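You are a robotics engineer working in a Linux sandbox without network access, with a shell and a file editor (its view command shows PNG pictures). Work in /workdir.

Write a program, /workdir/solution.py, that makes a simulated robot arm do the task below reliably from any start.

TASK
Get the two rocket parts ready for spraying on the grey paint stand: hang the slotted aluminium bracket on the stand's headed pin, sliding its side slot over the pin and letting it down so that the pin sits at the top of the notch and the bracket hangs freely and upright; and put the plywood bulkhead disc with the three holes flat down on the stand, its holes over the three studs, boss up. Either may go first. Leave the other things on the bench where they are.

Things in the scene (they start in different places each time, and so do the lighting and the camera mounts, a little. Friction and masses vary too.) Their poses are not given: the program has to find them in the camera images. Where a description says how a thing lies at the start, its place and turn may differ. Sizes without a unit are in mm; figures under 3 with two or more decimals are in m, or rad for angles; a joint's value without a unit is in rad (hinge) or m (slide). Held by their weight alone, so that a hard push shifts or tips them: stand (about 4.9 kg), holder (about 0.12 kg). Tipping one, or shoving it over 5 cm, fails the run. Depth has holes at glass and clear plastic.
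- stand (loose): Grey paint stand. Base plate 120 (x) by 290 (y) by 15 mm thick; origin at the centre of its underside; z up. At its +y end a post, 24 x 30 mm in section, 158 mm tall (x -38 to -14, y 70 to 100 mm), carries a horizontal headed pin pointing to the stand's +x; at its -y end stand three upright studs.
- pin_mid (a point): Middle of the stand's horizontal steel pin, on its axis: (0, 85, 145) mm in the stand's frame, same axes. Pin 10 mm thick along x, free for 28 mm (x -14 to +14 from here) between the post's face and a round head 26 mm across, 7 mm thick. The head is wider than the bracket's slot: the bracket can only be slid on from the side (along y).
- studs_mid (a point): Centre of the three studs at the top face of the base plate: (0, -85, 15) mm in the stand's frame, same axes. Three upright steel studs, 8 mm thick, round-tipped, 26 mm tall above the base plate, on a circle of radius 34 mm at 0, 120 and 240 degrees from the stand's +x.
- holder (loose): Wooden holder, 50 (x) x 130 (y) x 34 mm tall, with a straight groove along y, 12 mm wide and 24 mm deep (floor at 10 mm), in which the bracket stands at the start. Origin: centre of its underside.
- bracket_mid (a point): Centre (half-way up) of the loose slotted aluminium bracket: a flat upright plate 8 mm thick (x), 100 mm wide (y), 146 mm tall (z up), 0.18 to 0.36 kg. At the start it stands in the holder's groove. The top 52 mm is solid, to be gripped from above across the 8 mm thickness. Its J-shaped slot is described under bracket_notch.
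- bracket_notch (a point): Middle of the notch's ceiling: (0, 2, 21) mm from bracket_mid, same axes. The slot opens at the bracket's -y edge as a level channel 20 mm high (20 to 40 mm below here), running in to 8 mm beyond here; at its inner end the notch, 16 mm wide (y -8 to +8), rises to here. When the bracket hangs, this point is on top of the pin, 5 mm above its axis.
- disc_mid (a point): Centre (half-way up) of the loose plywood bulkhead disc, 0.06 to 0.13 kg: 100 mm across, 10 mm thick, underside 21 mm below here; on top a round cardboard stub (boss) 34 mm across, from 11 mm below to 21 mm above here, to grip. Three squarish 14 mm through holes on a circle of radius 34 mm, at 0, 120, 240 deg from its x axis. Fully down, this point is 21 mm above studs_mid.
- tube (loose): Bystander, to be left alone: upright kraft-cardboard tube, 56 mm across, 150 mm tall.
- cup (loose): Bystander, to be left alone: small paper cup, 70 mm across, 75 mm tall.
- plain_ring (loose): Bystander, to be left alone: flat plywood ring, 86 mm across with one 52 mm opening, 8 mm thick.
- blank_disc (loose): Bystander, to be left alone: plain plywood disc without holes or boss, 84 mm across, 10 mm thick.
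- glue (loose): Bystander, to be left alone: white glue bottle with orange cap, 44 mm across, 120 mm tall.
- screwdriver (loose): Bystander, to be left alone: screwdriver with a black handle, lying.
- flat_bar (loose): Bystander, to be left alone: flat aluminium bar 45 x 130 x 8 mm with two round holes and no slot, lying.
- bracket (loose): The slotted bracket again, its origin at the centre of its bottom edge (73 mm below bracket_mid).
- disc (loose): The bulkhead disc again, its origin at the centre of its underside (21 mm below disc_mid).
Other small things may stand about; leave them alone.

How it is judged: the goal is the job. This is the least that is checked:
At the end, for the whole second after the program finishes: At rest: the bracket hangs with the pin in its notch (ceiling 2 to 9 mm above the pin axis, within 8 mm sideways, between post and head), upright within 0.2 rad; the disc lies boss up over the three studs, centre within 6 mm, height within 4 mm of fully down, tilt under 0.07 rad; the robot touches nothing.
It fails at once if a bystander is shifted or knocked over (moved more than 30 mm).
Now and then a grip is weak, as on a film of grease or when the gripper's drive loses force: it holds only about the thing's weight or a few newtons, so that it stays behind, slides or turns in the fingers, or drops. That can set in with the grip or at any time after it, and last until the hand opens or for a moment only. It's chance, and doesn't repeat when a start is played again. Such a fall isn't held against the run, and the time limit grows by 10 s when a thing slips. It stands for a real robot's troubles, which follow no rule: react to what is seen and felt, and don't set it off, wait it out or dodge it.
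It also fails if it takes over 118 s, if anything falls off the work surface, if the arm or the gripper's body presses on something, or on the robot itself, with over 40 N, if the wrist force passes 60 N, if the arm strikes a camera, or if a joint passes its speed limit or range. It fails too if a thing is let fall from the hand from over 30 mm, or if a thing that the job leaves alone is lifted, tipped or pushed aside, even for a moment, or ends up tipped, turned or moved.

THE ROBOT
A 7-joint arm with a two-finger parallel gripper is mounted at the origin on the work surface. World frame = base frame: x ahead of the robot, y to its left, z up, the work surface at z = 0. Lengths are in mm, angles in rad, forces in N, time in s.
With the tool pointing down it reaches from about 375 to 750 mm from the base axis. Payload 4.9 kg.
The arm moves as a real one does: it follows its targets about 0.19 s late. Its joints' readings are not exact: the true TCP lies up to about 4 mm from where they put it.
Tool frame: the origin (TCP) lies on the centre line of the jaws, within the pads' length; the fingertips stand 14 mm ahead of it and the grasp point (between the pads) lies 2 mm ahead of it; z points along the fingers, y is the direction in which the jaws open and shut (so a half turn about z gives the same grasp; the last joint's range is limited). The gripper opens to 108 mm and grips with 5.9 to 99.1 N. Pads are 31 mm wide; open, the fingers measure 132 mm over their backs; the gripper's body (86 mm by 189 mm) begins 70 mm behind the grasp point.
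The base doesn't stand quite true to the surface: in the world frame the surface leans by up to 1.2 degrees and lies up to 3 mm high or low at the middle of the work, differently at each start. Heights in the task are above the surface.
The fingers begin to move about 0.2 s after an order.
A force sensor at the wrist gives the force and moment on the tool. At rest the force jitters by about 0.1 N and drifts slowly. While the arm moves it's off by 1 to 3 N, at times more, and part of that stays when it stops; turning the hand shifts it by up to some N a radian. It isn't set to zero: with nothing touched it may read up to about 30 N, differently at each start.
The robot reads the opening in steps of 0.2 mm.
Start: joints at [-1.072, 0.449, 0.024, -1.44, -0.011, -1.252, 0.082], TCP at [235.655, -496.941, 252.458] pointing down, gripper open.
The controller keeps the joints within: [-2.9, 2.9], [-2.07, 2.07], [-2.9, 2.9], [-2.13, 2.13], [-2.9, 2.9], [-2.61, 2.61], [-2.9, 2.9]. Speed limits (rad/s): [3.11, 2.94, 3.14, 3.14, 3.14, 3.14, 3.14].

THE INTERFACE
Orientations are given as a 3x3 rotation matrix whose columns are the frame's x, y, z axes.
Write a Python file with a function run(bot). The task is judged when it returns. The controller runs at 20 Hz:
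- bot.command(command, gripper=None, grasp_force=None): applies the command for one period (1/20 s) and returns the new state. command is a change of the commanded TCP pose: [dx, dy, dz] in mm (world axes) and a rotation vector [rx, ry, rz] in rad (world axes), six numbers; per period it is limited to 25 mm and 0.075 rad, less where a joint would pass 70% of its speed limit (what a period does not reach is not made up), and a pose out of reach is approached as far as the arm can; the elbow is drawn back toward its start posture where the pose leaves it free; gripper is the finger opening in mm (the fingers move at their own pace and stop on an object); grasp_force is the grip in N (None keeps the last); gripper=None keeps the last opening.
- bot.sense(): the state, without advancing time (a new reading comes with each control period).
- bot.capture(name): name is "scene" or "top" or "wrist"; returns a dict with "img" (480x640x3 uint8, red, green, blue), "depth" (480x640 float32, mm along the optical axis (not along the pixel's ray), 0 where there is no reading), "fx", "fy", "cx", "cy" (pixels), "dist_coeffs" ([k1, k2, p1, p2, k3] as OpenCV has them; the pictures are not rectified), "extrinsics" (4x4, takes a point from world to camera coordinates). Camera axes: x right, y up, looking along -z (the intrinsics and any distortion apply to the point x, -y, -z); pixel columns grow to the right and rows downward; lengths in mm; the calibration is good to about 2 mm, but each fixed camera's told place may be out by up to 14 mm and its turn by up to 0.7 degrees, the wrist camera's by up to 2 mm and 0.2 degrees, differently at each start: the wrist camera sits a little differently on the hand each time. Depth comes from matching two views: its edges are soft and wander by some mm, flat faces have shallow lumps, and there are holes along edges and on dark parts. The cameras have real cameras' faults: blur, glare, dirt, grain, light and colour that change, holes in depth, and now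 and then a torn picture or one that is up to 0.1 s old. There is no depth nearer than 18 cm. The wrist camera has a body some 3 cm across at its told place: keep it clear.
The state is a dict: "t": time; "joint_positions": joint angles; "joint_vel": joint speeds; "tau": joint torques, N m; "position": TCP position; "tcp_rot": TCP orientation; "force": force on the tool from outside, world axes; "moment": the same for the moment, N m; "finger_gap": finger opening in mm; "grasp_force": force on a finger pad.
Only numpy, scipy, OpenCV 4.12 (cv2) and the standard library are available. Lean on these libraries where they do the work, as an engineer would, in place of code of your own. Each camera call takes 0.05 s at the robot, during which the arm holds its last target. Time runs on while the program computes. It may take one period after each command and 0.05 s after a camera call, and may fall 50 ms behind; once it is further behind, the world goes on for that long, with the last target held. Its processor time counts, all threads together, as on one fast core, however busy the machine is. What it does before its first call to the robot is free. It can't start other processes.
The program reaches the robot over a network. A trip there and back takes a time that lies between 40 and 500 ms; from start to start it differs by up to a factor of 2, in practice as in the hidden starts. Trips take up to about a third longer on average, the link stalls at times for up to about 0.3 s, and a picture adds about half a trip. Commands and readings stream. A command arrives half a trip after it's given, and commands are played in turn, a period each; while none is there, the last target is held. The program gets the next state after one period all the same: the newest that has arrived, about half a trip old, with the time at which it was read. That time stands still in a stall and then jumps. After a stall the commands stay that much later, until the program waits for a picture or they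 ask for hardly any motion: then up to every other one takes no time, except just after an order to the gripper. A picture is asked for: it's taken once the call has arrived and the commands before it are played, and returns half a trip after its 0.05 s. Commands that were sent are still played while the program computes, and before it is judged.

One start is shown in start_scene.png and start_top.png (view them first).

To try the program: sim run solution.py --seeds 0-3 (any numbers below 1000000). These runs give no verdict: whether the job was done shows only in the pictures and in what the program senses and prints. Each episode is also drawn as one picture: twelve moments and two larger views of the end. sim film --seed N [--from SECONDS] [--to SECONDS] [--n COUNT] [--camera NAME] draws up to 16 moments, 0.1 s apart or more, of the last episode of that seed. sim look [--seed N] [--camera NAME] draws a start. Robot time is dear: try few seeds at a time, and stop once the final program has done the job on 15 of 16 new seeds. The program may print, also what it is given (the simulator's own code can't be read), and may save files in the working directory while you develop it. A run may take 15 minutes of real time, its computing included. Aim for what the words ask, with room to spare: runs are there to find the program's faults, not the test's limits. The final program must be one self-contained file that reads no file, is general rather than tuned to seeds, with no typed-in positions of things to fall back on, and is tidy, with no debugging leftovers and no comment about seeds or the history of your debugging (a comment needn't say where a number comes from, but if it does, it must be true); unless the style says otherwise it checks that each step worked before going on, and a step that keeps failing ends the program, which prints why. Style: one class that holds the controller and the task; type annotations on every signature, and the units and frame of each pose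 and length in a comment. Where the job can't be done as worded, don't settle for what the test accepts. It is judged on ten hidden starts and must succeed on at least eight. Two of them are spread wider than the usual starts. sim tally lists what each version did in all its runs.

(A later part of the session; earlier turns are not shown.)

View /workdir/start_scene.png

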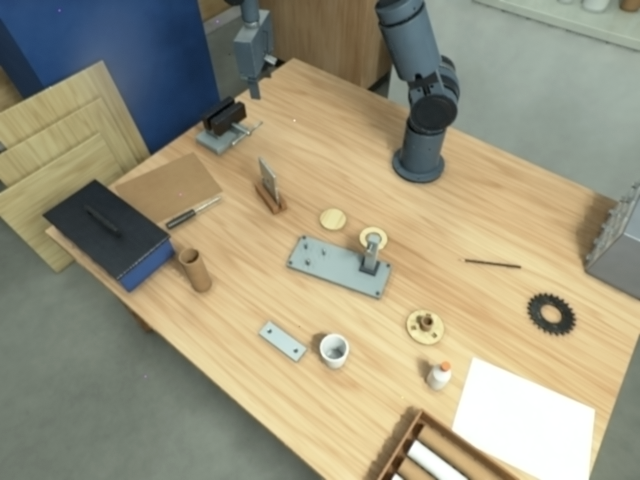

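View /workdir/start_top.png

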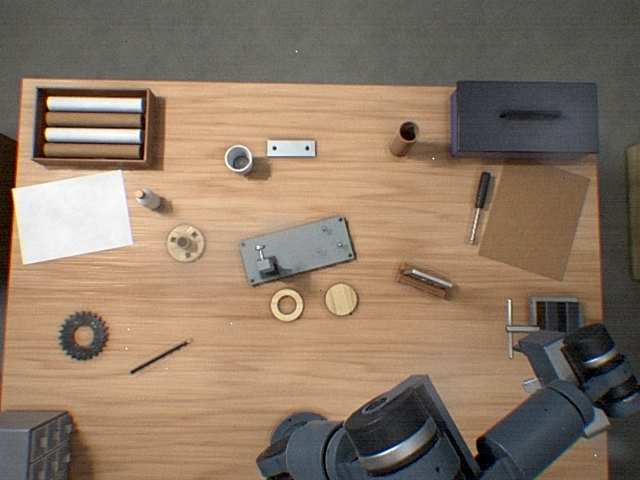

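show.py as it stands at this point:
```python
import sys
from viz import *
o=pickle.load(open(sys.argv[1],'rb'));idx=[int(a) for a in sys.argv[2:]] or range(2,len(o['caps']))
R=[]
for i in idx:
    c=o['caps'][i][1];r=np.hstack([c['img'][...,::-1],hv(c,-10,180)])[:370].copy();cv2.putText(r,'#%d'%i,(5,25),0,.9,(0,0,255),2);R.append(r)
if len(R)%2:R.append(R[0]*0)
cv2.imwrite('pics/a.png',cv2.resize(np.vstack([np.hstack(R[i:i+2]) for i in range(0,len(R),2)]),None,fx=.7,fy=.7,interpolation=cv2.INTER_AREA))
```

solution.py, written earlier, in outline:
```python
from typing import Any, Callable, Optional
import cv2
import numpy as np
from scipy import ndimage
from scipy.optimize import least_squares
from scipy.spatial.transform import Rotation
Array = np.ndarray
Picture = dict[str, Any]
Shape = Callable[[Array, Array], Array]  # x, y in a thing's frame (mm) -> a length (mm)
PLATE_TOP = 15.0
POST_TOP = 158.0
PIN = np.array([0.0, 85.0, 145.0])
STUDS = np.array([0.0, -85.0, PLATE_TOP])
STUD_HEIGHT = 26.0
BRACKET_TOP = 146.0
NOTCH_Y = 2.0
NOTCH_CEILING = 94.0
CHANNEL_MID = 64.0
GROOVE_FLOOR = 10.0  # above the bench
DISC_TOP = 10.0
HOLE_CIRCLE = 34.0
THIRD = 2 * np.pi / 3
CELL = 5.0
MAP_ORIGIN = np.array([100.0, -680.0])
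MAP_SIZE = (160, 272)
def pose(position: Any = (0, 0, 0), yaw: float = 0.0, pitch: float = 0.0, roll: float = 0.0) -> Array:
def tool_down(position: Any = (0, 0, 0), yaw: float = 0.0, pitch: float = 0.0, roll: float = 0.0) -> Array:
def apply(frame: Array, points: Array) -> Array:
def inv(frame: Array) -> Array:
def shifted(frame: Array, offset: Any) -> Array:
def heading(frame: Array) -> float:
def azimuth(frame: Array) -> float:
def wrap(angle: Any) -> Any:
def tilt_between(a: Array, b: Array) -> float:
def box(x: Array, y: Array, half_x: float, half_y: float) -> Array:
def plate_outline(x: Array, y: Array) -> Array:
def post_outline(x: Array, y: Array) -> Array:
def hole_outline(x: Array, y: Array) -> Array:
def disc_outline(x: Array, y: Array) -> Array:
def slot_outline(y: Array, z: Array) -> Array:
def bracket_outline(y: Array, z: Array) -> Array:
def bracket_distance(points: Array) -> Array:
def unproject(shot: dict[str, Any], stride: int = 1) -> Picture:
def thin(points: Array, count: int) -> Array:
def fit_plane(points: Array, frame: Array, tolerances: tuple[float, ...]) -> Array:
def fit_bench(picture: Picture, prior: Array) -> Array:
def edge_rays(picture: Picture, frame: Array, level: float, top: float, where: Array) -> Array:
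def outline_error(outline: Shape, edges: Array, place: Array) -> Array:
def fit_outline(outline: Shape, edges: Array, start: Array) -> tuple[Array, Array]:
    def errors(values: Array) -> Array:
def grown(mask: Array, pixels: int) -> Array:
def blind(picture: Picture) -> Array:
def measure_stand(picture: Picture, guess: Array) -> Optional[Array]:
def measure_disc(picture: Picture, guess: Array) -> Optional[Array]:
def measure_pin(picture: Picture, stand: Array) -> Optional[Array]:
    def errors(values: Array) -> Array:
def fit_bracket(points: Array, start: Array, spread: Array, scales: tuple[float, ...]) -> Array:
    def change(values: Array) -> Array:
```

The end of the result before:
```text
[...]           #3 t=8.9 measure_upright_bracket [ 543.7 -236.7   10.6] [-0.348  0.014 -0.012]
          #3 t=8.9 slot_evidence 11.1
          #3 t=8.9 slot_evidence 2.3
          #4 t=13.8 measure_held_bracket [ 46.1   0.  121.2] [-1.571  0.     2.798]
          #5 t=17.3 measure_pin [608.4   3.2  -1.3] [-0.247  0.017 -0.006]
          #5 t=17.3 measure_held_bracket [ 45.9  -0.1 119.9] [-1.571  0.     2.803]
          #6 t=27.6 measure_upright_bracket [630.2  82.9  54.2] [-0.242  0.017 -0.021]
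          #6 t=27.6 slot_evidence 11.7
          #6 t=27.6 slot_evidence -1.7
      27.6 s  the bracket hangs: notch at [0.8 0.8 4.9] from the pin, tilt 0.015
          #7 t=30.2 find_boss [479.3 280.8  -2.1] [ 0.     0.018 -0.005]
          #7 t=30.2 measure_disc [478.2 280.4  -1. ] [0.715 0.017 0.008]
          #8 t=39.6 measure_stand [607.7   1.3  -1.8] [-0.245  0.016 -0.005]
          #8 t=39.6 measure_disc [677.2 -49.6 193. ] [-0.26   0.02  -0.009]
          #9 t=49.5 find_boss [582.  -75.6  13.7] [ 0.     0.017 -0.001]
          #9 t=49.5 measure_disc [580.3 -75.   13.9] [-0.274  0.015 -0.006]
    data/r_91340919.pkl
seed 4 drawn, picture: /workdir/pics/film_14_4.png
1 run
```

```bash
cd /workdir; python3 show.py data/r_91340919.pkl 2 5 6 7 8 9; cat > lg.py <<'E'
import sys,pickle,numpy as np
np.set_printoptions(precision=1,suppress=True,linewidth=200)
o=pickle.load(open(sys.argv[1],'rb'));a,b=map(float,sys.argv[2:4]);st=int(sys.argv[4]) if len(sys.argv)>4 else 3
for i,(c,k,s) in enumerate(o['log']):
    if a<s['t']<b and (i%st==0 or k): print('%.2f'%s['t'],c[:3],s['position'],s['force'],'%.1f %.1f'%(s['finger_gap'],s['grasp_force']),k or '')
E
python3 lg.py data/r_91340919.pkl 39.6 55 4
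```

View /workdir/pics/a.png

```text
39.82 [-1.2 -0.5  0. ] [677.4 -49.7 227. ] [-10.    2.4  -3.9] 33.0 35.0 
40.01 [-8.5 -3.3  0.1] [677.4 -49.7 227. ] [-10.    2.4  -3.8] 33.0 35.0 
40.19 [-9.8 -3.2  0.2] [677.3 -49.8 227. ] [-10.    2.5  -4. ] 33.0 35.0 
40.38 [-2.9 -0.9  0.1] [670.9 -52.  225.9] [-8.9  2.8 -3.6] 33.0 35.0 
40.62 [ 0.   0.  -1.1] [645.1 -62.7 228.4] [-8.5  2.6 -4. ] 33.0 35.0 
40.82 [ 0.   0.  -8.9] [613.7 -73.4 228.3] [-11.2   0.9  -4.7] 33.0 35.0 
41.00 [  0.    0.  -13.9] [593.7 -80.1 230.2] [-11.2   1.9  -3.8] 33.0 35.0 
41.20 [  0.    0.  -10.8] [589.3 -81.4 226.4] [-10.7   2.   -3.5] 33.0 35.0 
41.41 [ 0.   0.  -2.7] [589.  -81.2 202.6] [-9.9  2.  -2.3] 33.0 35.0 
41.52 [0. 0. 0.] [589.  -81.4 179. ] [-9.9  2.1 -2.6] 33.0 35.0 {'gripper': 0.0, 'grasp_force': 15.0}
41.57 [0. 0. 0.] [589.  -81.5 166.4] [-9.8  2.1 -2.9] 33.0 35.0 
41.82 [0. 0. 0.] [587.9 -81.5 105.8] [-10.7   3.9  -4.6] 33.0 35.0 
42.02 [0. 0. 0.] [587.4 -81.1  82.9] [-10.5   2.5  -4.2] 33.5 15.0 
42.17 [0. 0. 0.] [588.3 -81.3  80.5] [-10.    2.1  -3.7] 33.5 15.0 
42.41 [0. 0. 0.] [588.3 -81.4  79.6] [-10.    2.2  -3.8] 33.5 15.0 
42.56 [0. 0. 0.] [588.1 -81.4  79.3] [-9.9  2.2 -3.7] 33.5 15.0 
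42.78 [-0.  -0.  -0.7] [588.  -81.4  78.8] [-9.7  2.  -3.9] 33.5 15.0 
42.99 [-0.  -0.  -0.7] [587.8 -81.4  78.4] [-9.8  2.  -4. ] 33.5 15.0 
43.17 [-0.  -0.  -0.7] [587.9 -81.4  78.6] [-10.    2.2  -3.9] 33.5 15.0 
43.42 [-0.  -0.  -0.7] [588.3 -81.5  78. ] [-10.2   2.   -3.6] 33.5 15.0 
43.56 [0. 0. 0.] [588.2 -81.4  76. ] [-9.7  2.  -3.7] 33.5 15.0 
43.80 [0. 0. 0.] [587.9 -81.4  71.8] [-9.5  2.1 -4.3] 33.5 15.0 
43.93 [0. 0. 0.] [587.9 -81.4  69.7] [-9.8  2.2 -4.2] 33.5 15.0 
44.20 [-0.  -0.  -1.2] [587.8 -81.4  67.2] [-9.9  2.  -3.9] 33.5 15.0 
44.37 [-0.  -0.  -1.2] [587.8 -81.4  67. ] [-10.1   2.3  -3.9] 33.5 15.0 
44.58 [-0.  -0.  -1.2] [587.7 -81.4  66.7] [-9.9  2.4 -3.7] 33.5 15.0 
44.80 [-0.  -0.  -1.2] [588.  -81.5  65.9] [-10.    2.4  -3.8] 33.5 15.0 
45.02 [0. 0. 0.] [587.7 -81.4  61. ] [-10.3   2.3  -3.8] 33.5 15.0 
45.22 [0. 0. 0.] [587.6 -81.5  56.1] [-10.4   2.2  -3.6] 33.5 15.0 
45.41 [0. 0. 0.] [587.5 -81.5  51.6] [-9.8  2.2 -3.8] 33.5 15.0 
45.62 [0. 0. 0.] [587.4 -81.5  49.2] [-9.9  2.4 -3.9] 33.5 15.0 
45.66 [0. 0. 0.] [587.5 -81.5  49.2] [-10.1   2.2  -3.7] 33.5 15.0 {'gripper': 58.0}
45.82 [0. 0. 0.] [587.5 -81.5  49.1] [-10.    2.3  -3.7] 33.5 15.0 
45.98 [0. 0. 0.] [587.5 -81.5  49. ] [-10.    2.3  -3.7] 33.5 15.0 
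46.21 [0. 0. 0.] [587.5 -81.5  48.9] [-10.1   2.2  -3.1] 34.4 0.0 
46.42 [0. 0. 0.] [588.6 -84.2  49.1] [-6.7 -3.7 -4.5] 55.7 3.5 
46.58 [0.1 0.  7.5] [588.6 -84.3  49.1] [-5.1 -6.  -4.7] 57.8 4.7 
46.81 [0.1 0.  7.5] [588.6 -84.3  49.1] [-5.7 -6.1 -4.1] 58.0 4.7 
47.01 [0.  0.  0.3] [587.7 -83.8  50.7] [ -5.   -3.  -10.2] 58.0 3.1 
47.22 [ 0.   0.  10.8] [587.4 -81.5  77.2] [-10.7   1.3  -2.7] 58.0 0.0 
47.38 [ 0.   0.  16.4] [589.2 -81.4 100.7] [-9.7  2.1 -2. ] 58.0 0.0 
47.58 [0.  0.  7.7] [588.1 -81.2 109.2] [-10.8   2.6  -3.6] 58.0 0.0 
47.73 [ 0.4  0.1 -0. ] [587.7 -81.2 116.7] [-9.6  1.6 -5.3] 58.0 0.0 
47.96 [ 9.3  2.1 -0.2] [588.4 -81.  164.1] [-9.5  1.3 -2.9] 58.0 0.0 
48.20 [ 4.9  1.3 -0.1] [589.8 -81.1 228.8] [-10.2   2.2  -0.5] 58.0 0.0 
48.40 [ 0.   0.  -2.7] [589.4 -81.2 246.6] [-10.5   2.   -3.8] 58.0 0.0 
48.62 [0. 0. 0.] [608.5 -78.  250. ] [-11.5   2.8  -3.7] 58.0 0.0 
48.82 [0. 0. 0.] [637.4 -70.5 247.4] [-8.7  2.3 -3.1] 58.0 0.0 
49.73 [0. 0. 0.] [647.2 -67.4 238.2] [-9.6  2.2 -3.1] 58.0 0.0 {'gripper': 62.0}
49.82 [-2.5 -0.3  0. ] [647.2 -67.5 238.2] [-9.8  2.2 -3. ] 58.0 0.0 
50.01 [-11.1  -1.2   0.2] [647.2 -67.7 238.1] [-9.8  2.1 -3. ] 58.0 0.0 
50.20 [-2.5 -0.2  0. ] [647.1 -67.8 237.9] [-9.8  2.  -2.7] 58.0 0.0 
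50.43 [ 0.   0.  -4.1] [632.2 -69.7 236.1] [-9.7  1.9 -5.3] 61.9 0.0 
50.58 [  0.    0.  -14.4] [609.1 -73.  237.7] [-9.9  2.3 -2.9] 62.1 0.0 
50.80 [  0.    0.  -14.4] [585.6 -75.4 240.1] [-10.9   2.3  -3. ] 62.1 0.0 
51.01 [ 0.   0.  -4.1] [583.1 -75.1 227.2] [-9.5  2.2 -2.3] 62.1 0.0 
51.21 [-0.  -0.  -0.7] [583.  -75.1 182.1] [-9.2  2.4 -4.2] 62.1 0.0 
51.39 [-0.1 -0.  -4.8] [582.  -74.9 129.8] [-8.9  3.7 -3.2] 62.1 0.0 
51.61 [-0.1 -0.  -4.8] [580.8 -74.8  96.8] [-9.5  2.1 -4.5] 62.1 0.0 
51.81 [-0.  -0.  -0.7] [582.3 -75.1  91.3] [-9.9  2.  -1.8] 62.1 0.0 
51.98 [0. 0. 0.] [581.9 -75.1  78.4] [-9.6  2.7 -3. ] 62.1 0.0 
52.23 [0. 0. 0.] [580.6 -74.9  54.3] [-9.5  1.8 -3. ] 62.1 0.5 
52.41 [0. 0. 0.] [580.8 -75.2  52.3] [-21.1   5.8  47.3] 62.1 24.7 
52.62 [0. 0. 0.] [580.9 -75.3  52.1] [-22.9   6.4  52.7] 62.1 27.3 
52.82 [0. 0. 0.] [580.9 -75.3  52.1] [-22.9   6.3  53.4] 62.1 27.5 
53.01 [0. 0. 0.] [580.9 -75.3  52.1] [-22.8   6.4  53.7] 62.1 27.6 
53.23 [0. 0. 0.] [580.9 -75.3  52.1] [-22.7   6.4  53.8] 62.1 27.7 
53.43 [0. 0. 0.] [580.9 -75.3  52.1] [-22.5   6.3  53.9] 62.1 27.8 
53.63 [0. 0. 0.] [580.9 -75.3  52.1] [-22.4   6.4  54.1] 62.1 27.8 
53.80 [0. 0. 0.] [580.9 -75.3  52.1] [-22.4   6.4  54.2] 62.1 27.8 
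54.02 [-0.   0.2 -2.1] [580.9 -75.3  52.1] [-22.3   6.3  54.3] 62.1 27.9
```

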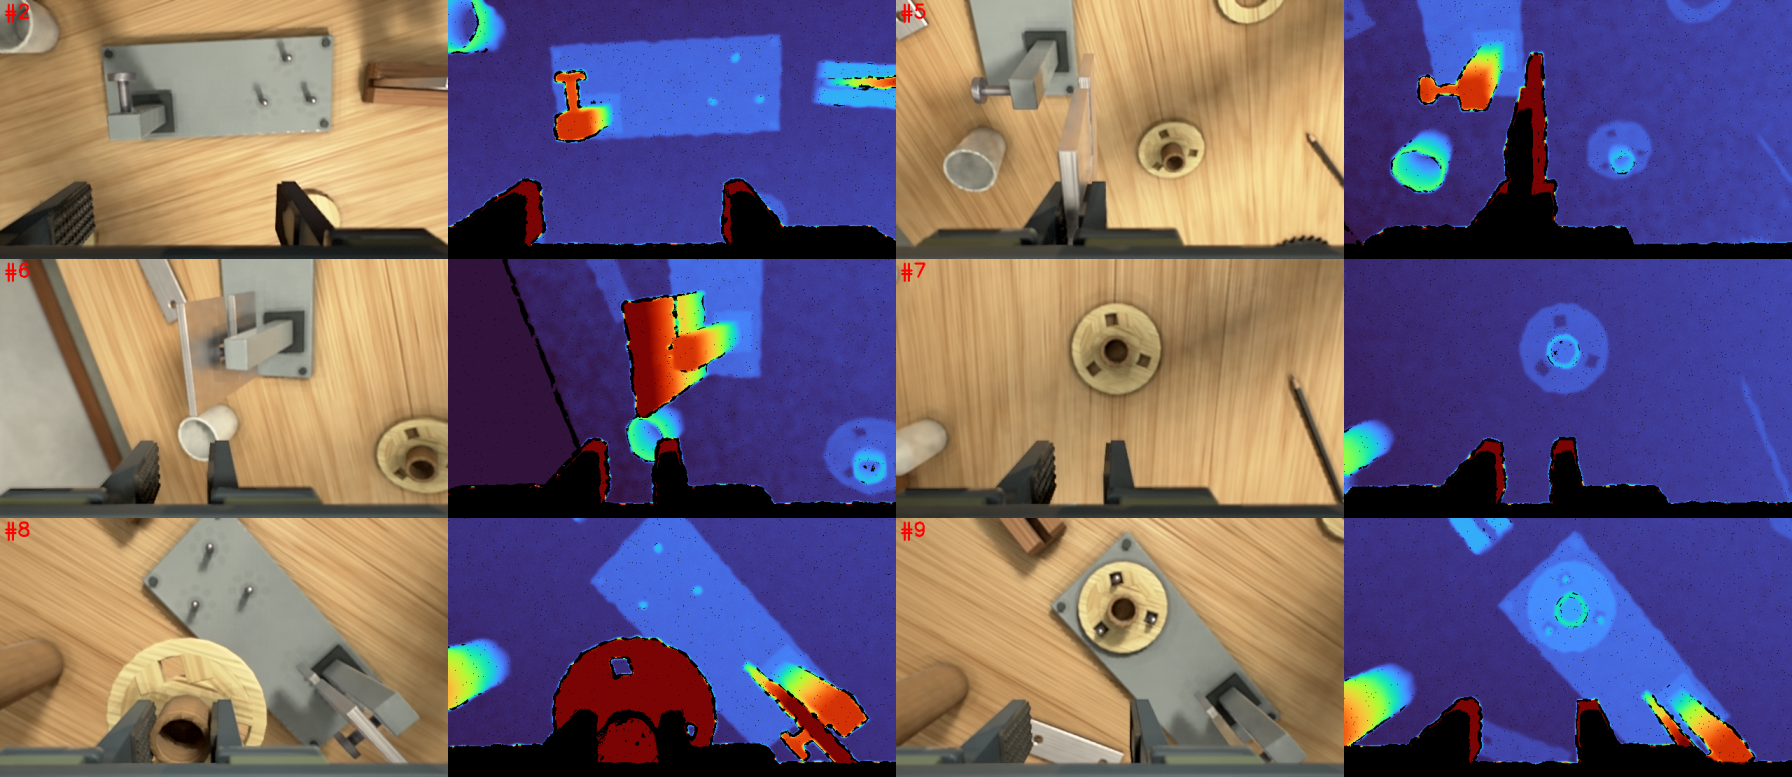

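```bash
cd /workdir; cat > rp.py <<'E'
from solution import *
import pickle,sys
np.set_printoptions(precision=3,suppress=True,linewidth=200)
def d(T): return None if T is None else (T[:3,3].round(1),Rotation.from_matrix(T[:3,:3]).as_euler('ZYX'))
def tool(s):
    T=np.eye(4);T[:3,:3]=s['tcp_rot'];T[:3,3]=s['position'];return T
def pic(o,i):
    P=unproject(o['caps'][i][1]);P['bench']=fit_bench(P,fit_bench(unproject(o['caps'][1][1]),np.eye(4)));return P
E
python3 -c "
from rp import *
o=pickle.load(open('data/r_91340919.pkl','rb'))
for i in (7,8,9):
  if i==7: continue
  S=measure_stand(pic(o,i),pose((608,2,0),-.245));print(d(S),apply(S,STUDS))
"; python3 lg.py data/r_91340919.pkl 46.1 47.3 1;python3 lg.py data/r_91340919.pkl 17.3 27 4
```

```text
(array([607.7,   1.3,  -1.8]), array([-0.245,  0.016, -0.006])) [587.305 -81.131  13.643]
(array([605.1,   7.1,  -1.6]), array([-0.283,  0.016, -0.006])) [581.647 -74.468  13.855]
46.21 [0. 0. 0.] [587.5 -81.5  48.9] [-10.1   2.2  -3.1] 34.4 0.0 
46.26 [0. 0. 0.] [587.8 -81.9  48.9] [-5.4 -7.8 -5.1] 38.8 5.6 
46.31 [0. 0. 0.] [588.7 -83.5  49.1] [ -3.9 -10.   -5.6] 44.5 6.0 
46.37 [0. 0. 0.] [588.8 -84.2  49.1] [-6.  -7.3 -4.6] 52.0 4.7 
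46.42 [0. 0. 0.] [588.6 -84.2  49.1] [-6.7 -3.7 -4.5] 55.7 3.5 
46.47 [0.  0.  0.4] [588.6 -84.2  49.1] [-5.6 -6.6 -4.7] 57.1 4.9 
46.52 [0.  0.  2.3] [588.6 -84.2  49.1] [-5.5 -6.1 -4.7] 57.6 4.7 
46.54 [0.1 0.  5. ] [588.6 -84.3  49.1] [-5.2 -6.4 -4.7] 57.8 4.8 
46.58 [0.1 0.  7.5] [588.6 -84.3  49.1] [-5.1 -6.  -4.7] 57.8 4.7 
46.63 [0.2 0.  9.4] [588.6 -84.3  49.1] [-5.1 -6.2 -4.7] 57.8 4.8 
46.70 [ 0.2  0.  10. ] [588.6 -84.3  49.1] [-5.3 -6.3 -4.5] 57.8 4.8 
46.75 [0.2 0.  9.4] [588.6 -84.3  49.1] [-5.4 -6.2 -4.3] 58.0 4.7 
46.81 [0.1 0.  7.5] [588.6 -84.3  49.1] [-5.7 -6.1 -4.1] 58.0 4.7 
46.86 [0.1 0.  5. ] [588.6 -84.3  49.1] [-5.8 -6.1 -3.9] 58.0 4.6 
46.92 [0.  0.  2.3] [588.6 -84.3  49.1] [-5.2 -6.  -5.9] 58.0 4.8 
46.97 [0.  0.  0.4] [588.3 -84.2  49.5] [ -4.   -4.  -11.6] 58.0 3.7 
47.01 [0.  0.  0.3] [587.7 -83.8  50.7] [ -5.   -3.  -10.2] 58.0 3.1 
47.06 [0. 0. 2.] [586.8 -83.1  53.9] [-9.1  2.7 -4.8] 58.0 0.0 
47.12 [0.  0.  4.6] [585.9 -82.1  60.5] [-12.    2.7  -3.9] 58.0 0.0 
47.17 [0.  0.  7.7] [586.5 -81.7  68.3] [-10.6   1.8  -3.9] 58.0 0.0 
47.22 [ 0.   0.  10.8] [587.4 -81.5  77.2] [-10.7   1.3  -2.7] 58.0 0.0 
47.27 [ 0.   0.  13.5] [588.2 -81.4  85.9] [-10.8   1.9  -2.3] 58.0 0.0 
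47.27 [ 0.   0.  15.4] [588.2 -81.4  85.9] [-10.8   1.9  -2.3] 58.0 0.0 
47.27 [ 0.   0.  16.4] [588.2 -81.4  85.9] [-10.8   1.9  -2.3] 58.0 0.0 
17.51 [ 2.8  1.  -0.2] [550.4 116.2 311.1] [-10.8   0.3  -6.5] 7.9 50.0 
17.72 [ 9.8  3.6 -0.8] [550.3 116.2 311.1] [-10.8   0.3  -6.6] 7.9 50.0 
17.88 [ 9.8  3.8 -0.8] [550.6 116.3 311.2] [-11.3   0.4  -6.8] 7.9 50.0 
18.10 [ 2.8  1.1 -0.2] [562.8 119.9 311. ] [-11.6  -1.   -6.1] 7.9 50.0 
18.32 [ 0.   0.  -1.3] [598.3 133.2 308.3] [-12.2  -0.8  -8.3] 7.9 50.0 
18.52 [ 0.   0.  -9.1] [633.4 147.6 303.5] [-10.2   0.4  -6.7] 7.9 50.0 
18.72 [  0.    0.  -10.4] [647.4 153.4 301.5] [-10.7   0.5  -6.9] 7.9 50.0 
18.93 [ 0.   0.  -3.1] [650.3 154.1 296.1] [-10.6   0.8  -4.8] 7.9 50.0 
19.12 [0. 0. 0.] [649.9 153.6 266. ] [-11.6   0.2  -7.4] 7.9 50.0 
19.29 [0. 0. 0.] [650.2 153.7 238. ] [-10.   -0.5  -7.1] 7.9 50.0 
19.48 [0. 0. 0.] [649.5 153.7 214.4] [-11.3   0.2  -8.3] 7.9 50.0 
19.68 [0. 0. 0.] [650.1 154.  209.1] [-10.9   0.2  -6.4] 7.9 50.0 
19.91 [0. 0. 0.] [650.1 154.  208.2] [-11.    0.3  -6.4] 7.9 50.0 
20.12 [-0.5 -1.9  0. ] [650.  154.1 207.7] [-11.    0.5  -6.5] 7.9 50.0 
20.32 [-0.5 -1.9  0. ] [649.8 154.  207.5] [-11.    0.3  -6.5] 7.9 50.0 
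20.51 [-0.5 -1.9  0. ] [649.8 153.9 207.4] [-11.    0.7  -6.5] 7.9 50.0 
20.72 [-0.5 -1.9  0. ] [648.5 148.3 206.8] [-11.2  -0.1  -6.6] 7.9 50.0 
20.92 [-0.5 -1.9  0. ] [646.7 140.3 207.6] [-11.6  -0.   -7. ] 7.9 50.0 
21.12 [-0.5 -1.9  0. ] [644.6 132.3 207.7] [-11.4   0.8  -6.6] 7.9 50.0 
21.30 [-0.5 -1.9  0. ] [642.9 125.7 207.8] [-10.7   0.6  -6.2] 7.9 50.0 
21.52 [-0.5 -1.9  0. ] [640.8 117.4 207.8] [-11.5   0.7  -6.4] 7.9 50.0 
21.72 [-0.5 -1.9  0. ] [638.9 109.8 207.9] [-11.5   0.3  -6.7] 7.9 50.0 
21.93 [0. 0. 0.] [636.8 101.8 207.9] [-11.8   0.6  -5.9] 7.9 50.0 
22.08 [0. 0. 0.] [635.3  95.7 208. ] [-11.1   0.7  -6.2] 7.9 50.0 
22.32 [0. 0. 0.] [633.5  88.1 208.1] [-10.5   0.1  -6.7] 7.9 50.0 
22.43 [0. 0. 0.] [633.3  87.4 208. ] [-10.8   0.7  -6.7] 7.9 50.0 {'gripper': 0.0, 'grasp_force': 15.0}
22.48 [-0. -0. -1.] [633.2  87.5 208. ] [-11.    0.7  -6.6] 7.9 50.0 
22.73 [-0. -0. -1.] [633.1  87.2 208. ] [-10.9   0.5  -6.5] 7.9 50.0 
22.93 [-0. -0. -1.] [633.1  87.  208. ] [-10.8   0.3  -6.8] 7.9 15.0 
23.12 [-0. -0. -1.] [633.1  86.8 206.9] [-11.3   0.2  -6.4] 7.9 15.0 
23.32 [-0. -0. -1.] [633.   87.  202.5] [-11.1   0.5  -6.8] 7.9 15.0 
23.50 [-0. -0. -1.] [632.9  87.1 198.9] [-11.    0.3  -6.6] 7.9 15.0 
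23.68 [-0. -0. -1.] [632.9  87.1 195.4] [-11.2   0.1  -6. ] 7.9 15.0 
23.93 [0. 0. 0.] [632.8  87.1 190.7] [-11.   -0.2  -7. ] 7.9 15.0 
24.12 [0. 0. 0.] [632.8  87.1 187. ] [-10.8   0.2  -6.5] 7.9 15.0 
24.32 [0. 0. 0.] [632.6  87.1 183.6] [-10.8   0.4  -6.8] 7.9 15.0 
24.48 [0. 0. 0.] [632.7  87.1 183.2] [-10.9   0.4  -6.6] 7.9 15.0 {'gripper': 30.0}
24.52 [0. 0. 0.] [632.7  87.1 183.2] [-11.1   0.4  -6.6] 7.9 15.0 
24.73 [0. 0. 0.] [632.7  87.1 183.1] [-11.    0.5  -6.6] 7.9 15.0 
24.89 [0. 0. 0.] [632.7  87.1 183. ] [-11.1   0.4  -6.7] 7.9 15.0 
25.12 [0. 0. 0.] [632.7  87.2 183. ] [-10.9   0.4  -3.5] 16.1 0.0 
25.32 [0.  0.  2.3] [632.7  87.1 183. ] [-11.1   0.3  -3.5] 29.6 0.0 
25.52 [ 0.2  0.  10.2] [632.7  87.1 183. ] [-11.    0.2  -3.3] 29.9 0.0 
25.67 [0.  0.  2.3] [632.7  87.1 183. ] [-10.9   0.3  -3.4] 29.9 0.0 
25.89 [0.  0.  2.2] [632.1  87.2 191.3] [-10.2  -0.7  -3.9] 29.9 0.0 
26.12 [-1.8  1.7  2.1] [634.2  87.9 227.5] [-11.7   0.5  -0.6] 29.9 0.0 
26.24 [-6.2  5.3  7.1] [634.2  87.7 238.3] [-11.2   0.5  -2.7] 29.9 0.0 
26.52 [-5.6  4.2  6.2] [633.7  87.2 246.8] [-10.8  -0.5  -3.9] 29.9 0.0 
26.70 [-0.8  0.6  0.9] [630.3  89.9 251.2] [-8.3 -1.  -3.6] 29.9 0.0 
26.89 [0. 0. 0.] [613.5 103.4 270.8] [-12.8   0.9  -2.6] 29.9 0.0
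```

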